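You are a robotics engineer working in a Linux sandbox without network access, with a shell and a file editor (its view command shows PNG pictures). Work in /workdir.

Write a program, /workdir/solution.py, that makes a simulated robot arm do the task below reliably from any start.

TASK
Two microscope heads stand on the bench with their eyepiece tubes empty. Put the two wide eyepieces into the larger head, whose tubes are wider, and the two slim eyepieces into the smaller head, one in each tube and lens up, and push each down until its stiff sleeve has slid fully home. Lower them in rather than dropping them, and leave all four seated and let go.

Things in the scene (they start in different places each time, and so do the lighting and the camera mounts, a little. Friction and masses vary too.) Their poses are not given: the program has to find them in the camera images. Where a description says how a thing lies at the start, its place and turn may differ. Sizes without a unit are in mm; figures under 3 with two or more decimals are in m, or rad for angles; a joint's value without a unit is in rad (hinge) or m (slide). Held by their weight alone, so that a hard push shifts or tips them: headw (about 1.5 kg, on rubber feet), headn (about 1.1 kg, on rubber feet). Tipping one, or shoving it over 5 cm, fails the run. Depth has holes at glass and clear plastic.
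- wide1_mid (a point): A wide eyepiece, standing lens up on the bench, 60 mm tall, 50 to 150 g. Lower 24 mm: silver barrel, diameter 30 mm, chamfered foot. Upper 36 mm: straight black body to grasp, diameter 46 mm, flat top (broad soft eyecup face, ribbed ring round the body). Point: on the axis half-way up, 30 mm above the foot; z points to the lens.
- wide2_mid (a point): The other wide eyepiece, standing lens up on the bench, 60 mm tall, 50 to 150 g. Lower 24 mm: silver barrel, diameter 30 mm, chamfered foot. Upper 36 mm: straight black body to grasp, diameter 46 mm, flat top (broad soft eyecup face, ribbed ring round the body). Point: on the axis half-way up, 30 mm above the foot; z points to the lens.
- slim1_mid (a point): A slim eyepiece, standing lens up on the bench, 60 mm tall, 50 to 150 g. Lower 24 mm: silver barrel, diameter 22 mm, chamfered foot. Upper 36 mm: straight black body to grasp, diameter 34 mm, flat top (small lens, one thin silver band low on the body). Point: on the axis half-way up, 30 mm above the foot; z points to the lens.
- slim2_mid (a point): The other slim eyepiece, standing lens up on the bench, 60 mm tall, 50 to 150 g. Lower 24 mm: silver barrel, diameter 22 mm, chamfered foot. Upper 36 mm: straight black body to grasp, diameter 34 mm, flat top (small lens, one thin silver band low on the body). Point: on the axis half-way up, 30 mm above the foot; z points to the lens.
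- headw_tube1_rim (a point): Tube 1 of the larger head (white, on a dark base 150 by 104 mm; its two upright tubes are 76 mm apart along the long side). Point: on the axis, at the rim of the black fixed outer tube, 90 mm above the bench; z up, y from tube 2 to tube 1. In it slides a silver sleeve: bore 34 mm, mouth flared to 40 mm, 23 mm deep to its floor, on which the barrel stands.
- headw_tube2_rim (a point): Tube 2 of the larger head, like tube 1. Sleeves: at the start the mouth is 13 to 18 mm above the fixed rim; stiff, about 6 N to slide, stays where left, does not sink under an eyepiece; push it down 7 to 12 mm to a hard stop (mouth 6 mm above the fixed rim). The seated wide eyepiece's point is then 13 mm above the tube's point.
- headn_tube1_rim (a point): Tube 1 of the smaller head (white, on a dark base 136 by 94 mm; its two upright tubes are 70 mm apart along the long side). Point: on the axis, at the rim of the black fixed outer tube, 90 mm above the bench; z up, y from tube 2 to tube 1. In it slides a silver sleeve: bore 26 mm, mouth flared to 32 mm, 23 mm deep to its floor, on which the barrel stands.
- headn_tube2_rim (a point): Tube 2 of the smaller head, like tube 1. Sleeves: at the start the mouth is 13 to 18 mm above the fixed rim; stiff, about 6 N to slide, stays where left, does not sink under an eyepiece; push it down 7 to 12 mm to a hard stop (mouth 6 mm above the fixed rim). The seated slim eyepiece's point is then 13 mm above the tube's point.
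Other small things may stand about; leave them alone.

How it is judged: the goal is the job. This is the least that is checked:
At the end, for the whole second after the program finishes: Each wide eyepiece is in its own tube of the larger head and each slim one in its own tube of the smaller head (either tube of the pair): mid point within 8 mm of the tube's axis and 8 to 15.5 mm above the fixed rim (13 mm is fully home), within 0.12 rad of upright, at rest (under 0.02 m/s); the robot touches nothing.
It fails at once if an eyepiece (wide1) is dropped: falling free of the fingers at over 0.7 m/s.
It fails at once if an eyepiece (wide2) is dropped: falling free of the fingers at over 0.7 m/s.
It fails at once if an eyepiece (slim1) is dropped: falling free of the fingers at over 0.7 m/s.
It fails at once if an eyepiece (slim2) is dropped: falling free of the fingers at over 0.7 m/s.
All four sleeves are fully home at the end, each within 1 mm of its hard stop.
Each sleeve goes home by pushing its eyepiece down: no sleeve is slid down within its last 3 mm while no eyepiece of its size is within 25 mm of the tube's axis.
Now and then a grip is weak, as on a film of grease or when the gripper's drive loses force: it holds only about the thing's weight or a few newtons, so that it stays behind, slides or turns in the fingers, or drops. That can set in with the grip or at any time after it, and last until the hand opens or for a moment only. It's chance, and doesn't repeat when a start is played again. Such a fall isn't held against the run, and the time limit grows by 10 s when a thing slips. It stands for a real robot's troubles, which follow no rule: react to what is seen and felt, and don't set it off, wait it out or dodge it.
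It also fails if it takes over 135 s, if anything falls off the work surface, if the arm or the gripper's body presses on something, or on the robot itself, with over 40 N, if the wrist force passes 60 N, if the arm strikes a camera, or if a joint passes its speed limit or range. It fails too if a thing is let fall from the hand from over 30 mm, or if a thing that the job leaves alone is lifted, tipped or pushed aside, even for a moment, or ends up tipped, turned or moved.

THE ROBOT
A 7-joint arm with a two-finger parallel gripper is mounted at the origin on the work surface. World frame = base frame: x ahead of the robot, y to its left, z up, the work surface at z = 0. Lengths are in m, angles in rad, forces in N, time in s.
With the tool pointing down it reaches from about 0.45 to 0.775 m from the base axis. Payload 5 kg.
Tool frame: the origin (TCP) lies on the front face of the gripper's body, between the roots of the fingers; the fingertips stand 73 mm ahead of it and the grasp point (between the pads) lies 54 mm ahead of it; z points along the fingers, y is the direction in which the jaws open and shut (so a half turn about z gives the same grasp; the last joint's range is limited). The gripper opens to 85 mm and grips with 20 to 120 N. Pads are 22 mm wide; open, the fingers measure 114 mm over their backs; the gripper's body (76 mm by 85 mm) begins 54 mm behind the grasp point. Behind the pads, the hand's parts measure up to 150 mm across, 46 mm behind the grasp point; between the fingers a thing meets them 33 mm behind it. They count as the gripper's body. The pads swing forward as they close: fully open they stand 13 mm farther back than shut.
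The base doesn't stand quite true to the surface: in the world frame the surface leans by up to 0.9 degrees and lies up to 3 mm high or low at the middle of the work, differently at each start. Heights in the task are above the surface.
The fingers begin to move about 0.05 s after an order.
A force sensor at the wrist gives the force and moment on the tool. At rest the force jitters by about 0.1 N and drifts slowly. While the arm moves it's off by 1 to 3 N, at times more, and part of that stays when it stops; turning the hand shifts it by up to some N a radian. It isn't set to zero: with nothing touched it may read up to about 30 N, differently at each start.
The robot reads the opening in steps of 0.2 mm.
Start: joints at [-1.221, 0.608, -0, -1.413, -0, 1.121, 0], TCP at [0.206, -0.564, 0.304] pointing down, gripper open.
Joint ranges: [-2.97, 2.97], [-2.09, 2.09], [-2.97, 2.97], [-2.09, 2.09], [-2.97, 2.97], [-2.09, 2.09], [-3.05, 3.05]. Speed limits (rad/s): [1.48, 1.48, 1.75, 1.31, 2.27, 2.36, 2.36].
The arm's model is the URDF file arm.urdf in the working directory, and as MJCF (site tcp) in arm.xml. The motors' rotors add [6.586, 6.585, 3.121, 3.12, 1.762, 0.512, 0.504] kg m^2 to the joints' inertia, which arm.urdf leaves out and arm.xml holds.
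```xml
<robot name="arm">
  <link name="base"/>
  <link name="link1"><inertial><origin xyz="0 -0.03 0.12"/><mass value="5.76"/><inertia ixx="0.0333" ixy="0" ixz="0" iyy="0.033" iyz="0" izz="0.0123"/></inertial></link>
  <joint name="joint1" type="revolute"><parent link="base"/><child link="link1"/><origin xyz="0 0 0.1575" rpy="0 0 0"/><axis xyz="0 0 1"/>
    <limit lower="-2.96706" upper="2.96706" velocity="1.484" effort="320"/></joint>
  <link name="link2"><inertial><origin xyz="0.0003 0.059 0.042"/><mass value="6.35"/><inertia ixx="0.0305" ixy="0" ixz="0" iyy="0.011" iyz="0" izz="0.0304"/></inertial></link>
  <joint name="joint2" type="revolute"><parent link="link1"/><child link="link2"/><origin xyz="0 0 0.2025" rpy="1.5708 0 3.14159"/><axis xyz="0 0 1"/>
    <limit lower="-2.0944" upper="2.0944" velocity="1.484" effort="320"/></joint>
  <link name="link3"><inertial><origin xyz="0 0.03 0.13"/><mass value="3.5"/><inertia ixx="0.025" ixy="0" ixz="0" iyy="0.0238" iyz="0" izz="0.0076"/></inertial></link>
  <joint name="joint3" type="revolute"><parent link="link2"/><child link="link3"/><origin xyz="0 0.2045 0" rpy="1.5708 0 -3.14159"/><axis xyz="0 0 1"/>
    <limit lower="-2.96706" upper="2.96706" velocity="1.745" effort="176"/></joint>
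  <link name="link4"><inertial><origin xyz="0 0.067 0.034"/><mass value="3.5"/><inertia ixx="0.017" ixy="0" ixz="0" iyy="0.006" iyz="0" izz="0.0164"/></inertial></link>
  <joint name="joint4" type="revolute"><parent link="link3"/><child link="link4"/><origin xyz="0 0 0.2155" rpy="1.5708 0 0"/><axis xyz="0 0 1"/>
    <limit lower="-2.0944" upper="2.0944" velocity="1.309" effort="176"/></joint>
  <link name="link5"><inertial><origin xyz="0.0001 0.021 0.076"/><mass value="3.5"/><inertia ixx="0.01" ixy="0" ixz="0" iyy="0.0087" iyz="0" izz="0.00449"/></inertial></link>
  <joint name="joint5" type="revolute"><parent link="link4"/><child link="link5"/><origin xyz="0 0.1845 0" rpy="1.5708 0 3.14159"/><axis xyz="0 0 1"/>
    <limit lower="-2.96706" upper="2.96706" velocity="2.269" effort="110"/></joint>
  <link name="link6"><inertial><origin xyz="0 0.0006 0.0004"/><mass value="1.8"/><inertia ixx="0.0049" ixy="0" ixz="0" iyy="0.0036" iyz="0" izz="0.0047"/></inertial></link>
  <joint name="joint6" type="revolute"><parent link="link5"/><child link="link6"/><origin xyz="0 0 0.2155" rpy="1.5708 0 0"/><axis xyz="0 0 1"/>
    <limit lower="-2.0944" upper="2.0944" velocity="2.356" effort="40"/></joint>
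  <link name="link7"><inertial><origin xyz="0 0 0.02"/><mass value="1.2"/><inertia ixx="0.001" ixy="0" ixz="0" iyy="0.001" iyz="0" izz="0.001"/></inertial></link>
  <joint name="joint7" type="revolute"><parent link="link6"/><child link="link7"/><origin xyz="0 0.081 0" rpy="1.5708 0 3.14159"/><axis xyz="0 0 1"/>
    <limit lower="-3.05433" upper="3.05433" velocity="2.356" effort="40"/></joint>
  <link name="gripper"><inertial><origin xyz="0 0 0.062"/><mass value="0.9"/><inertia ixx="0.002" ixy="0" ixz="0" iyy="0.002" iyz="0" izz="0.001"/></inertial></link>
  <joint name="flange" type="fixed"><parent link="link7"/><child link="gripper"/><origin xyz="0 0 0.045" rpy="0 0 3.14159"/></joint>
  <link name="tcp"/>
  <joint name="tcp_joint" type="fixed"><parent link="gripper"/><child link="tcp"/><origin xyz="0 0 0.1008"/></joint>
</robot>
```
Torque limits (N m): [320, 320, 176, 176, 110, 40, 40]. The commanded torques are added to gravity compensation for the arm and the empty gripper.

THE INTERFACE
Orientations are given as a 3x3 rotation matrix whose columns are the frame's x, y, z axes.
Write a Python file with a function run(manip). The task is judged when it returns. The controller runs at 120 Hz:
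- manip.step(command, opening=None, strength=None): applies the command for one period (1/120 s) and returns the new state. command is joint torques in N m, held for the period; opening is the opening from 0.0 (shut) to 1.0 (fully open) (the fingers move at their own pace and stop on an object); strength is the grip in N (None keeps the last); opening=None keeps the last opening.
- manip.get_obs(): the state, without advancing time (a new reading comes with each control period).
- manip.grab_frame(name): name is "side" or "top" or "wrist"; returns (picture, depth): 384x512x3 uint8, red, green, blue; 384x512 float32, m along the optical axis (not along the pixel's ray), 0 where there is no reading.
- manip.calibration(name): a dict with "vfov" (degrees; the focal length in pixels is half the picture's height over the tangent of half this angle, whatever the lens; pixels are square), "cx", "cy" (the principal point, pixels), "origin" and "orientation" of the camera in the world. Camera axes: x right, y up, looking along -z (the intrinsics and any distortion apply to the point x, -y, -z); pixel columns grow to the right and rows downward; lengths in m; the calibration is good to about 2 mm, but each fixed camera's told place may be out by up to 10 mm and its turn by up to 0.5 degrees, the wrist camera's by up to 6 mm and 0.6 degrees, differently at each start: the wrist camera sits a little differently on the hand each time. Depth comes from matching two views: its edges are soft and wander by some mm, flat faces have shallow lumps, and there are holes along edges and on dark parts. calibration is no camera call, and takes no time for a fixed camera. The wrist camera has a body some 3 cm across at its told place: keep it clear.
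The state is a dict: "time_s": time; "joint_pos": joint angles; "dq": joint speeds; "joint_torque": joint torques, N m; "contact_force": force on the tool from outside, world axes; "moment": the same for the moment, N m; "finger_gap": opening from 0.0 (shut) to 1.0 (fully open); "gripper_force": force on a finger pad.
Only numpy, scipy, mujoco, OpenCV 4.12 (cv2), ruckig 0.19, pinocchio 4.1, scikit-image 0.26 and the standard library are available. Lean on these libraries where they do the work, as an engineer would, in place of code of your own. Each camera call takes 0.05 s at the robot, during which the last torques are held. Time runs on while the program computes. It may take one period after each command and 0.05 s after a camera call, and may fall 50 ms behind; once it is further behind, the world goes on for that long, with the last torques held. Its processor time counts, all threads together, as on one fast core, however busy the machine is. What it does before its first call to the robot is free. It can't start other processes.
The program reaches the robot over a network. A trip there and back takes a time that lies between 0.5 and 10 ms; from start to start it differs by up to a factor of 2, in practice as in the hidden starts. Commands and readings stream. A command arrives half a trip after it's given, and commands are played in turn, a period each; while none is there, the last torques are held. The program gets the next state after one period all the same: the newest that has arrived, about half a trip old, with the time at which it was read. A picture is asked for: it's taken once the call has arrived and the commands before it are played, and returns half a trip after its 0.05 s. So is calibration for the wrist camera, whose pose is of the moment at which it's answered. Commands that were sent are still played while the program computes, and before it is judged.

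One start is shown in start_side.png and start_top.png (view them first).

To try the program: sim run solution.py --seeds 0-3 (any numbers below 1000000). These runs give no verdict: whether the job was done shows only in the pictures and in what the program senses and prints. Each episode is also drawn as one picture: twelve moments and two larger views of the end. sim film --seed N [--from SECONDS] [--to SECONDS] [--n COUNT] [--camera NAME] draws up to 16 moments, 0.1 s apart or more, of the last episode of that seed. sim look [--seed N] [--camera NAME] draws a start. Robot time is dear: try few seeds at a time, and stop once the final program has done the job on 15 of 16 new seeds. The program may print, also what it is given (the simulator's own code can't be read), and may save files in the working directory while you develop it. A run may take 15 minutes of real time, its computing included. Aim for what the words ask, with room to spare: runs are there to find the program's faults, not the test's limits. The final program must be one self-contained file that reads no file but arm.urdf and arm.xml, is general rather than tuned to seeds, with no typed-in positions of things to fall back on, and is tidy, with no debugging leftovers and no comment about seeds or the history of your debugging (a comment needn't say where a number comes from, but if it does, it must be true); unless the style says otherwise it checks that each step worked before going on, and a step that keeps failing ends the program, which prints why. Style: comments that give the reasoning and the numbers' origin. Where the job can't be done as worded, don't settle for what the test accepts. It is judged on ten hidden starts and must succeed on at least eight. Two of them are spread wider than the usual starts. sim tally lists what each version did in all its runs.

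View /workdir/start_side.png

View /workdir/start_top.png

```bash
cd /workdir; ls -la; cat arm.xml; sim --help; sim run --help; nproc
```

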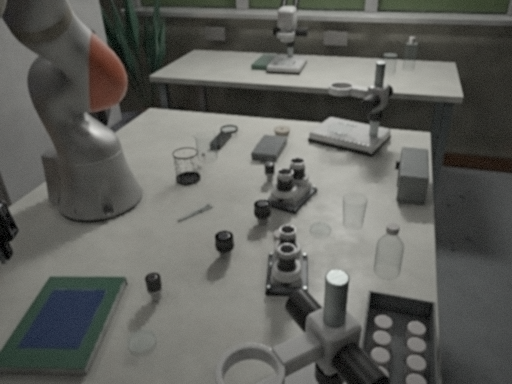

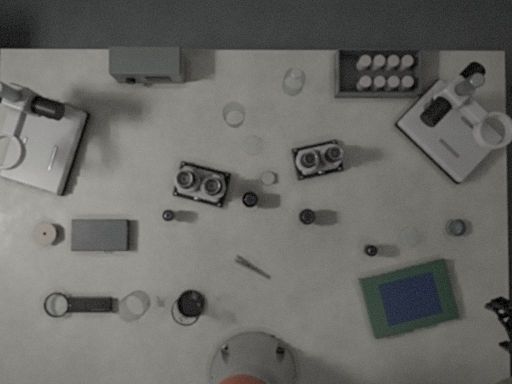

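```text
total 544
drwxr-xr-x  3 agent agent   4096 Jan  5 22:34 .
drwxr-xr-x 23 root  root    4096 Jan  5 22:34 ..
-rw-r--r--  1 agent agent   3293 Jan  1  1970 arm.urdf
-rw-r--r--  1 agent agent   2247 Jan  1  1970 arm.xml
drwxr-xr-x  2 agent agent   4096 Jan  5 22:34 pics
-rw-r--r--  1 agent agent 267706 Jan  1  1970 start_side.png
-rw-r--r--  1 agent agent 265240 Jan  1  1970 start_top.png
<mujoco model="arm">
  <compiler angle="radian" eulerseq="XYZ"/>
  <worldbody>
    <body name="link1" pos="0 0 0.1575" euler="0 0 0">
      <joint name="joint1" axis="0 0 1" range="-2.96706 2.96706" armature="6.59"/>
      <inertial pos="0 -0.03 0.12" mass="5.76" fullinertia="0.0333 0.033 0.0123 0 0 0"/>
      <body name="link2" pos="0 0 0.2025" euler="1.5708 0 3.14159">
        <joint name="joint2" axis="0 0 1" range="-2.0944 2.0944" armature="6.58"/>
        <inertial pos="0.0003 0.059 0.042" mass="6.35" fullinertia="0.0305 0.011 0.0304 0 0 0"/>
        <body name="link3" pos="0 0.2045 0" euler="1.5708 0 -3.14159">
          <joint name="joint3" axis="0 0 1" range="-2.96706 2.96706" armature="3.12"/>
          <inertial pos="0 0.03 0.13" mass="3.5" fullinertia="0.025 0.0238 0.0076 0 0 0"/>
          <body name="link4" pos="0 0 0.2155" euler="1.5708 0 0">
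            <joint name="joint4" axis="0 0 1" range="-2.0944 2.0944" armature="3.12"/>
            <inertial pos="0 0.067 0.034" mass="3.5" fullinertia="0.017 0.006 0.0164 0 0 0"/>
            <body name="link5" pos="0 0.1845 0" euler="1.5708 0 3.14159">
              <joint name="joint5" axis="0 0 1" range="-2.96706 2.96706" armature="1.76"/>
              <inertial pos="0.0001 0.021 0.076" mass="3.5" fullinertia="0.01 0.0087 0.00449 0 0 0"/>
              <body name="link6" pos="0 0 0.2155" euler="1.5708 0 0">
                <joint name="joint6" axis="0 0 1" range="-2.0944 2.0944" armature="0.512"/>
                <inertial pos="0 0.0006 0.0004" mass="1.8" fullinertia="0.0049 0.0036 0.0047 0 0 0"/>
                <body name="link7" pos="0 0.081 0" euler="1.5708 0 3.14159">
                  <joint name="joint7" axis="0 0 1" range="-3.05433 3.05433" armature="0.504"/>
                  <inertial pos="0 0 0.02" mass="1.2" fullinertia="0.001 0.001 0.001 0 0 0"/>
                  <body name="gripper" pos="0 0 0.045" euler="0 0 3.14159">
                    <inertial pos="0 0 0.062" mass="0.9" diaginertia="0.002 0.002 0.001"/>
                    <site name="tcp" pos="0 0 0.1008"/>
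                  </body>
                </body>
              </body>
            </body>
          </body>
        </body>
      </body>
    </body>
  </worldbody>
</mujoco>usage: sim [-h] {run,look,film,tally} ...

positional arguments:
  {run,look,film,tally}

options:
  -h, --help            show this help message and exit
usage: sim run [-h] [--seeds SEEDS] [--film] program

positional arguments:
  program

options:
  -h, --help     show this help message and exit
  --seeds SEEDS
  --film
4
```

```bash
cd /workdir; mkdir -p dev data; cat > dev/cap.py <<'E'
import numpy as np, pickle, time, glob
def run(manip):
    o=manip.get_obs(); print(o)
    d={'obs':o}
    for n in ['top','side','wrist']:
        d[n]=manip.grab_frame(n)+(manip.calibration(n),)
        print(n,d[n][2], manip.get_obs()['time_s'])
    pickle.dump(d,open('data/cap_%d.pkl'%int(time.time()*1000),'wb'))
E
time sim run dev/cap.py --seeds 0-1; ls data pics; sim look --help; for s in 1 2 3 4 5 6; do sim look --seed $s --camera top; done
```

```text
seed 0: ran (1.45 s)
  peaks (forces smoothed over 0.04 s; joint_speed as a share of its limit): {'wrist_N': 0.39, 'joint_speed': 0.01}
  printed:
    {'time_s': 0.0, 'joint_pos': array([-1.22102678e+00,  6.08327701e-01,  6.29921072e-05, -1.41359861e+00,
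            1.90981359e-05,  1.12052884e+00,  5.29466730e-05]), 'dq': array([-1.38469847e-03, -5.72133764e-04, -1.13953289e-03, -4.65745657e-05,
            6.50190285e-04,  2.12282257e-03,  2.10380834e-04]), 'joint_torque': array([-1.44939524e-01, -5.79295374e+01, -5.40848168e-01,  2.40032582e+01,
           -6.51573571e-01, -1.85345677e-02,  1.00309260e-02]), 'contact_force': array([  6.92471264,  13.36411515, -22.38838898]), 'moment': array([ 0.43871584, -0.02203908,  0.12123057]), 'gripper_force': 0.0, 'finger_gap': 0.9998009367681499}
    top {'vfov': 48.7227330490696, 'cx': 253.11075073000907, 'cy': 198.75769371610286, 'origin': array([ 0.4483288 , -0.02512908,  1.23819494]), 'orientation': array([[-0.01019957,  0.99794602, -0.06324327],
           [-0.99992708, -0.01058788, -0.00580784],
           [-0.00646553,  0.06317942,  0.99798124]])} 0.05
    side {'vfov': 45.91978352910543, 'cx': 263.25865003295934, 'cy': 190.988774113085, 'origin': array([ 0.79667428, -0.96790054,  0.65764399]), 'orientation': array([[ 0.95831787, -0.14750609,  0.24468105],
           [ 0.28556665,  0.46796505, -0.83633749],
           [ 0.0088627 ,  0.87134991,  0.49058209]])} 0.1
    wrist {'vfov': 51.47876465749839, 'cx': 254.11781659006107, 'cy': 186.60551106618018, 'origin': array([ 0.24622221, -0.62469387,  0.37271735]), 'orientation': array([[-9.39167627e-01,  3.29739961e-01,  9.61026890e-02],
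           [-3.43459074e-01, -9.01800756e-01, -2.62280881e-01],
           [ 1.80990122e-04, -2.79333054e-01,  9.60194258e-01]])} 0.15
seed 1: ran (1.45 s)
  peaks (forces smoothed over 0.04 s; joint_speed as a share of its limit): {'wrist_N': 0.43, 'joint_speed': 0.01}
  printed:
    {'time_s': 0.0, 'joint_pos': array([-1.22100073e+00,  6.08360202e-01,  8.72327775e-06, -1.41363139e+00,
            2.75125250e-05,  1.12061729e+00, -1.41757267e-05]), 'dq': array([-1.18107902e-03, -6.07692330e-05,  1.48665502e-03,  1.14433751e-03,
            8.23234196e-04,  1.07353837e-03,  6.03606050e-04]), 'joint_torque': array([ 7.02202373e-01, -5.80730335e+01, -1.34909234e-01,  2.39495296e+01,
           -6.04269529e-01, -1.56443896e-03,  9.80802364e-03]), 'contact_force': array([  2.00528272, -12.70131686,  -5.77209434]), 'moment': array([ 0.03326091, -0.01015015,  0.02259245]), 'gripper_force': 0.0, 'finger_gap': 0.9998009367681499}
    top {'vfov': 48.7227330490696, 'cx': 253.11075073000907, 'cy': 198.75769371610286, 'origin': array([ 0.44025416, -0.00199552,  1.25499456]), 'orientation': array([[-0.02038646,  0.99796452, -0.06042517],
           [-0.99978888, -0.02050424, -0.00132969],
           [-0.00256595,  0.0603853 ,  0.99817184]])} 0.05
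    side {'vfov': 45.91978352910543, 'cx': 263.25865003295934, 'cy': 190.988774113085, 'origin': array([ 0.80424345, -0.94756646,  0.67606781]), 'orientation': array([[ 0.963003  , -0.10450708,  0.24840186],
           [ 0.26675452,  0.50067022, -0.8235116 ],
           [-0.03830462,  0.85930647,  0.51002466]])} 0.1
    wrist {'vfov': 51.47876465749839, 'cx': 254.11781659006107, 'cy': 186.60551106618018, 'origin': array([ 0.2462174 , -0.62469644,  0.37271314]), 'orientation': array([[-9.39172133e-01,  3.29726843e-01,  9.61036628e-02],
           [-3.43446750e-01, -9.01805506e-01, -2.62280688e-01],
           [ 1.85829094e-04, -2.79333204e-01,  9.60194213e-01]])} 0.15
2 run
data:
cap_1799188519666.pkl
cap_1799188519679.pkl

pics:
usage: sim look [-h] [--seed SEED] [--camera CAMERA]

options:
  -h, --help       show this help message and exit
  --seed SEED
  --camera CAMERA
picture: /workdir/pics/look_1.png
picture: /workdir/pics/look_2.png
picture: /workdir/pics/look_3.png
picture: /workdir/pics/look_4.png
picture: /workdir/pics/look_5.png
picture: /workdir/pics/look_6.png

real	0m2.888s
user	0m0.020s
sys	0m0.004s
```

```bash
cd /workdir; for s in 7 8 9 10 11 12; do sim look --seed $s --camera top; done; python -c "
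import cv2,numpy as np,pickle,glob
I=[cv2.imread('pics/look_%d.png'%i) for i in range(1,13)];print(I[0].shape)
cv2.imwrite('pics/m.png',np.vstack([np.hstack(I[i:i+3]) for i in (0,3,6,9)]))
d=pickle.load(open(sorted(glob.glob('data/cap*'))[0],'rb'))
rows=[]
for n in ['top','side','wrist']:
    im,z,c=d[n]; f=192/np.tan(np.radians(c['vfov']/2)); v,u=np.mgrid[:384,:512]
    P=np.stack([(u-c['cx'])/f*z,-(v-c['cy'])/f*z,-z],-1)@c['orientation'].T+c['origin']
    h=cv2.applyColorMap(np.clip((P[...,2]+.02)/.15*255,0,255).astype('uint8'),cv2.COLORMAP_TURBO);h[z==0]=0
    rows.append(np.hstack([im[...,::-1],h]))
cv2.imwrite('pics/d.png',cv2.resize(np.vstack(rows),None,fx=1.5,fy=1.5,interpolation=0))
"
```

View /workdir/pics/m.png

View /workdir/pics/d.png

```text
picture: /workdir/pics/look_7.png
picture: /workdir/pics/look_8.png
picture: /workdir/pics/look_9.png
picture: /workdir/pics/look_10.png
picture: /workdir/pics/look_11.png
picture: /workdir/pics/look_12.png
(384, 512, 3)
```

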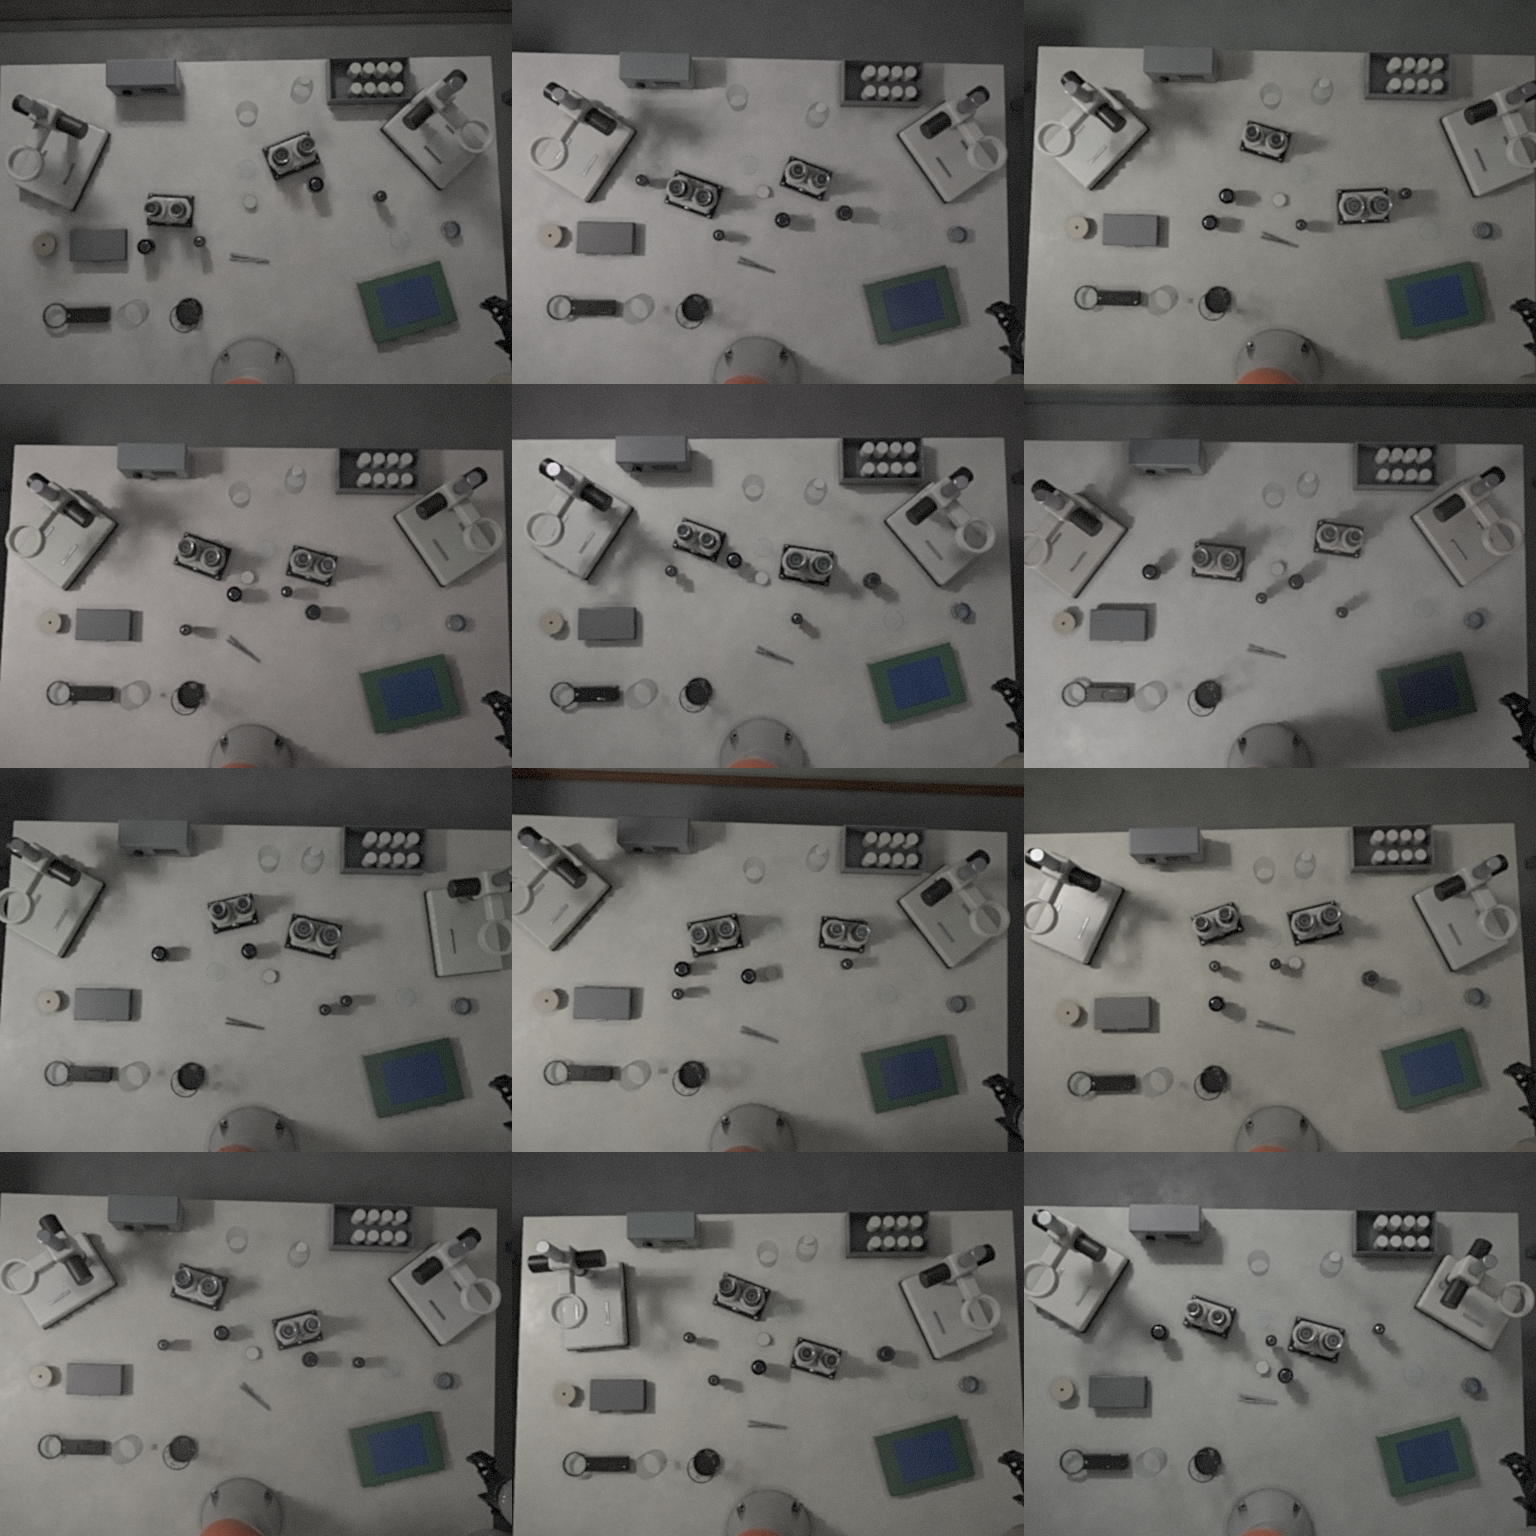

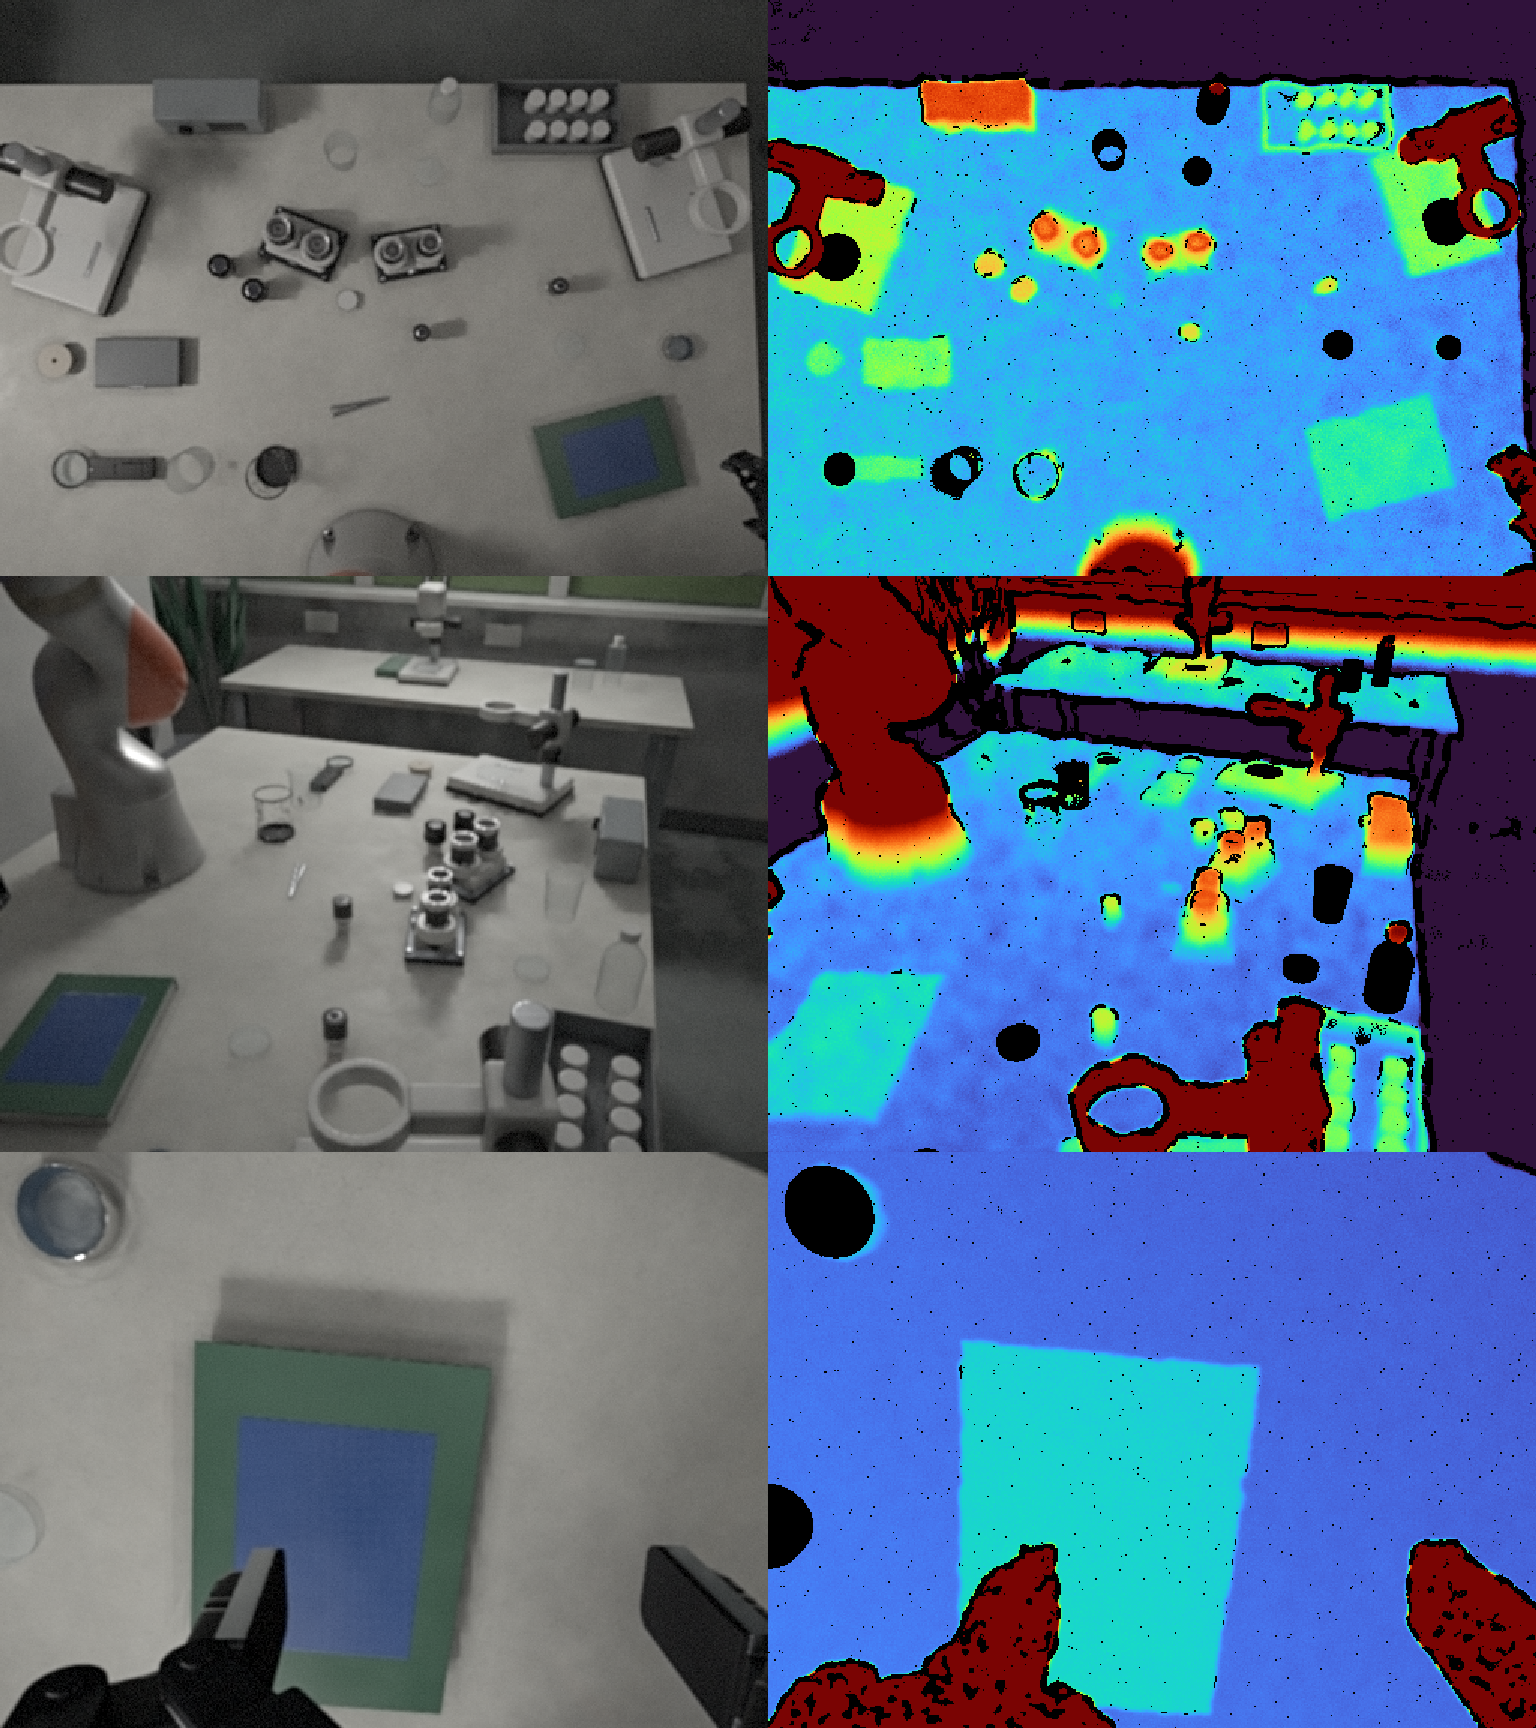

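```bash
cd /workdir; ls . dev data; cat > dev/k.py <<'E'
import mujoco,numpy as np,pickle,glob,cv2
np.set_printoptions(precision=4,suppress=True,linewidth=150)
m=mujoco.MjModel.from_xml_path('arm.xml');d=mujoco.MjData(m)
for f in sorted(glob.glob('data/cap*')):
    D=pickle.load(open(f,'rb'));d.qpos[:]=D['obs']['joint_pos'];mujoco.mj_forward(m,d)
    R=d.site_xmat[0].reshape(3,3);p=d.site_xpos[0];c=D['wrist'][2]
    print(p,R);print(R.T@(c['origin']-p));print(R.T@c['orientation'])
    im,z,c=D['top']; f=192/np.tan(np.radians(c['vfov']/2)); v,u=np.mgrid[:384,:512]
    P=np.stack([(u-c['cx'])/f*z,-(v-c['cy'])/f*z,-z],-1)@c['orientation'].T+c['origin']
    n,l,s,ce=cv2.connectedComponentsWithStats(((P[...,2]>.04)&(z>0)).astype('uint8'))
    for i in range(1,n):
        if s[i,4]>20: Q=P[l==i];print(s[i,4],Q.mean(0),Q.min(0),Q.max(0))
E
python dev/k.py
```

```text
.:
arm.urdf
arm.xml
data
dev
pics
start_side.png
start_top.png

data:
cap_1799188519666.pkl
cap_1799188519679.pkl

dev:
cap.py
[ 0.2056 -0.5635  0.3035] [[ 0.3427 -0.9395 -0.0002]
 [-0.9395 -0.3427  0.0008]
 [-0.0009 -0.0001 -1.    ]]
[ 0.0714 -0.0172 -0.0693]
[[ 0.0008  0.9604  0.2785]
 [ 1.     -0.0007 -0.0005]
 [-0.0002  0.2785 -0.9604]]
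2434 [0.88   0.2887 0.0951] [0.8437 0.1946 0.04  ] [0.9467 0.4036 0.1132]
65 [ 0.8929 -0.1444  0.1307] [ 0.8812 -0.1639  0.0858] [ 0.9169 -0.1315  0.1414]
487 [ 0.9039 -0.376   0.0504] [ 0.8851 -0.4593  0.04  ] [ 0.9404 -0.2817  0.0638]
400 [ 0.8369 -0.3831  0.0446] [ 0.803  -0.4885  0.04  ] [ 0.9278 -0.2393  0.0539]
5677 [ 0.7118 -0.5464  0.1223] [ 0.5663 -0.7141  0.04  ] [ 0.904  -0.4488  0.31  ]
444 [ 0.8409 -0.3791  0.0505] [ 0.8242 -0.4581  0.04  ] [ 0.863  -0.3082  0.0646]
5783 [0.6502 0.5257 0.1261] [0.5007 0.4274 0.04  ] [0.7912 0.6939 0.3205]
1301 [0.6321 0.1278 0.0761] [0.5811 0.0601 0.04  ] [0.6971 0.2043 0.111 ]
1001 [ 0.6105 -0.0744  0.0751] [ 0.5744 -0.1441  0.04  ] [ 0.6567 -0.0045  0.1106]
259 [0.5895 0.2746 0.0681] [0.5678 0.252  0.0406] [0.6207 0.3083 0.0839]
230 [0.5417 0.2125 0.0663] [0.52   0.1912 0.04  ] [0.5681 0.243  0.0798]
123 [ 0.5436 -0.3481  0.0588] [ 0.5309 -0.3701  0.0401] [ 0.5622 -0.3313  0.0735]
123 [ 0.4613 -0.0951  0.0614] [ 0.4464 -0.1128  0.0415] [ 0.4774 -0.0784  0.0759]
1702 [0.4091 0.4357 0.0467] [0.362  0.3547 0.04  ] [0.4568 0.5197 0.0565]
248 [0.4181 0.5964 0.0434] [0.3889 0.5676 0.04  ] [0.4451 0.6241 0.0502]
59 [0.2366 0.1683 0.0517] [0.218  0.1533 0.0403] [0.2466 0.1966 0.0668]
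677 [ 0.2322 -0.5466  0.3147] [ 0.1088 -0.6836  0.0454] [ 0.2777 -0.5204  0.3876]
380 [0.2147 0.4661 0.0427] [0.1938 0.409  0.04  ] [0.2357 0.5255 0.0482]
30 [0.1587 0.1943 0.0475] [0.153  0.1767 0.0401] [0.1629 0.2151 0.0579]
2299 [0.0873 0.0007 0.1205] [ 0.0149 -0.1066  0.0401] [0.1379 0.1197 0.3783]
49 [ 0.2167 -0.3863  0.6003] [ 0.1976 -0.4016  0.5522] [ 0.2204 -0.3798  0.6136]
[ 0.2056 -0.5635  0.3034] [[ 0.3427 -0.9394 -0.0003]
 [-0.9394 -0.3427  0.001 ]
 [-0.001  -0.     -1.    ]]
[ 0.0714 -0.0172 -0.0694]
[[ 0.0008  0.9605  0.2784]
 [ 1.     -0.0007 -0.0004]
 [-0.0002  0.2784 -0.9605]]
2098 [0.8668 0.3057 0.076 ] [0.827  0.2055 0.04  ] [0.9253 0.4245 0.0921]
2384 [ 0.7152 -0.4963  0.1842] [ 0.6105 -0.6479  0.04  ] [ 0.8402 -0.3958  0.2925]
81 [ 0.8332 -0.1486  0.11  ] [ 0.819  -0.166   0.0509] [ 0.8689 -0.1351  0.1221]
2649 [0.6837 0.5328 0.1838] [0.5665 0.4319 0.0401] [0.8284 0.6926 0.298 ]
916 [ 0.6411 -0.1152  0.0667] [ 0.5945 -0.1876  0.04  ] [ 0.6955 -0.0487  0.0907]
47 [0.6344 0.496  0.0416] [0.6156 0.4796 0.0401] [0.651  0.5148 0.0441]
47 [0.5715 0.5327 0.0418] [0.5555 0.5173 0.04  ] [0.5932 0.5497 0.0467]
136 [ 0.5509 -0.181   0.0498] [ 0.5324 -0.2021  0.0401] [ 0.5696 -0.1615  0.0582]
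81 [ 0.5134 -0.362   0.0495] [ 0.5021 -0.3786  0.0404] [ 0.5258 -0.3481  0.0594]
721 [0.489  0.2395 0.0668] [0.4599 0.1806 0.0401] [0.5216 0.3089 0.0972]
83 [0.3942 0.1513 0.0525] [0.3791 0.1384 0.0417] [0.4105 0.1648 0.0609]
157 [0.3834 0.3074 0.0545] [0.3651 0.2894 0.0402] [0.4022 0.3336 0.0652]
467 [ 0.2417 -0.5358  0.3091] [ 0.1951 -0.7071  0.0647] [ 0.2662 -0.5156  0.3635]
162 [ 0.1715 -0.5429  0.3171] [ 0.1264 -0.6046  0.1973] [ 0.2104 -0.5156  0.3788]
2031 [0.0674 0.0067 0.1079] [-0.0006 -0.0986  0.0401] [0.1089 0.1247 0.2474]
182 [ 0.2002 -0.3725  0.5987] [ 0.1768 -0.4154  0.5438] [ 0.2083 -0.3565  0.6218]
131 [0.1173 0.0274 0.3559] [ 0.102  -0.0011  0.2948] [0.1226 0.0573 0.379 ]
```

```bash
cd /workdir; cat > dev/survey.py <<'E'
import numpy as np, pickle, time, mujoco, cv2
from scipy.spatial.transform import Rotation as Rot
DT=1/120
m=mujoco.MjModel.from_xml_path('arm.xml');m.opt.gravity[:]=0;d=mujoco.MjData(m)
def fk(q):
    d.qpos[:]=q;mujoco.mj_kinematics(m,d);return d.site_xpos[0].copy(),d.site_xmat[0].reshape(3,3).copy()
def ik(p,R,q):
    q=q.copy();J=np.zeros((6,7));I=[0,1,3,4,5,6]
    for _ in range(50):
        pp,RR=fk(q);mujoco.mj_comPos(m,d);mujoco.mj_jacSite(m,d,J[:3],J[3:],0)
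        e=np.r_[p-pp,cv2.Rodrigues(R@RR.T)[0].ravel()]
        if abs(e).max()<1e-6:break
        s=np.linalg.solve(J[:,I],e);q[I]+=s*min(1,.4/abs(s).max())
    return q
def down(y): c,s=np.cos(y),np.sin(y);return np.array([[c,s,0],[s,-c,0],[0,0,-1.]])
def run(manip):
    o=manip.get_obs();qd=o['joint_pos'].copy();integ=np.zeros(7);log=[];M=np.zeros((7,7));views=[]
    def step(q,v,a,op=None,st=None):
        nonlocal o,qd,integ
        qd=q;d.qpos[:]=q;d.qvel[:]=v;mujoco.mj_forward(m,d)
        e=q-o['joint_pos'];w=25
        integ+=e*DT
        t=np.zeros(7);mujoco.mj_mulM(m,d,t,a+w*w*(e+4*integ)+1.6*w*(v-o['dq']));t+=d.qfrc_bias
        log.append(np.r_[o['time_s'],q,v,a,o['joint_pos'],o['dq'],t,o['contact_force'],o['moment'],o['finger_gap'],o['gripper_force'],o['joint_torque']])
        o=manip.step(t,op,st)
    def hold(T,op=None):
        for _ in range(int(T/DT)):step(qd,np.zeros(7),np.zeros(7),op)
    def move(p,yaw):
        q0=qd.copy();b=np.arctan2(p[1],p[0]);q1=ik(p,down(yaw),np.array([b,.6,0,-1.4,0,1.1,b-yaw]));D=q1-q0
        T=max(.8,(abs(D)/np.array([1.48,1.48,1.75,1.31,2.27,2.36,2.36])).max()*1.875/.7);n=int(T/DT)
        for i in range(1,n+1):
            s=i/n;step(q0+D*(10*s**3-15*s**4+6*s**5),D*30*(s*s-2*s**3+s**4)/T,D*(60*s-180*s*s+120*s**3)/T/T)
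    def snap(n='wrist',tag=None):
        nonlocal o
        fr=manip.grab_frame(n);o=manip.get_obs();views.append(dict(n=n,im=fr[0],z=fr[1],c=manip.calibration(n),q=o['joint_pos'],tag=tag));hold(.05)
    for i in range(3):snap('top')
    snap('side')
    z,c=views[0]['z'],views[0]['c'];f=192/np.tan(np.radians(c['vfov']/2)); v,u=np.mgrid[:384,:512]
    P=np.stack([(u-c['cx'])/f*z,-(v-c['cy'])/f*z,-z],-1)@c['orientation'].T+c['origin']
    n,l,s,ce=cv2.connectedComponentsWithStats(((P[...,2]>.04)&(z>0)).astype('uint8'))
    T=[(P[l==i].mean(0),s[i,4]) for i in range(1,n) if s[i,4]>50]
    T=sorted([t for t in T if .33<t[0][0]<.75 and abs(t[0][1])<.38],key=lambda t:t[0][1]);print(T)
    hold(.2)
    for k,(p,a) in enumerate(T):
        b=np.arctan2(p[1],p[0])
        if a>500:
            for y in (-1.57,0,1.57):
                move(np.r_[p[:2],.235],b+y);hold(.4);snap(tag=('head',p))
            move(np.r_[p[:2],.33],b);hold(.4);snap(tag=('head',p))
        else:
            move(np.r_[p[:2],.22],b);hold(.4);snap(tag=('eye',p))
            move(np.r_[p[:2],.19],b+1.5);hold(.4);snap(tag=('eye',p))
    for op in (.54,.4,0,1): hold(1,op);snap(tag=('grip',op))
    pickle.dump(dict(views=views,log=np.array(log)),open('data/sv_%d.pkl'%int(time.time()*1000),'wb'))
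E
time sim run dev/survey.py --seeds 0-2; ls data
```

```text
seed 0: ran (42.46 s, 0.05 s of it while the program computed)
  peaks (forces smoothed over 0.04 s; joint_speed as a share of its limit): {'wrist_N': 3.69, 'joint_speed': 0.7}
  printed:
    [(array([ 0.54359893, -0.34807404,  0.05876326]), np.int32(123)), (array([ 0.46126288, -0.09511602,  0.06142608]), np.int32(123)), (array([ 0.61046227, -0.07438757,  0.07509859]), np.int32(1001)), (array([0.63210443, 0.12778031, 0.07614056]), np.int32(1301)), (array([0.54169391, 0.21253399, 0.06630633]), np.int32(230)), (array([0.58954067, 0.27461031, 0.06809586]), np.int32(259))]
seed 1: ran (44.08 s)
  peaks (forces smoothed over 0.04 s; joint_speed as a share of its limit): {'wrist_N': 3.94, 'joint_speed': 0.7}
  printed:
    [(array([ 0.51335684, -0.36198247,  0.049479  ]), np.int32(81)), (array([ 0.55086026, -0.18103368,  0.04982761]), np.int32(136)), (array([ 0.6410708 , -0.11523589,  0.06669838]), np.int32(916)), (array([0.39421161, 0.15130273, 0.05245829]), np.int32(83)), (array([0.48900628, 0.23946706, 0.06675868]), np.int32(721)), (array([0.38335016, 0.30744854, 0.05452829]), np.int32(157))]
seed 2: ran (43.68 s)
  peaks (forces smoothed over 0.04 s; joint_speed as a share of its limit): {'wrist_N': 3.48, 'joint_speed': 0.71}
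  printed:
    [(array([ 0.48924118, -0.24688342,  0.05806853]), np.int32(201)), (array([ 0.58776752, -0.14228014,  0.07101828]), np.int32(851)), (array([ 0.46728502, -0.06575636,  0.06043393]), np.int32(166)), (array([0.42098726, 0.11396394, 0.0594469 ]), np.int32(105)), (array([0.53735917, 0.18797922, 0.07586903]), np.int32(1229)), (array([0.57106607, 0.33031037, 0.06359535]), np.int32(149))]
seed 0 drawn, picture: /workdir/pics/film_5_0.png
seed 1 drawn, picture: /workdir/pics/film_5_1.png
seed 2 drawn, picture: /workdir/pics/film_5_2.png
3 run
cap_1799188519666.pkl
cap_1799188519679.pkl
sv_1799213859799.pkl
sv_1799213860506.pkl
sv_1799213861615.pkl

real	0m42.739s
user	0m0.024s
sys	0m0.004s
```

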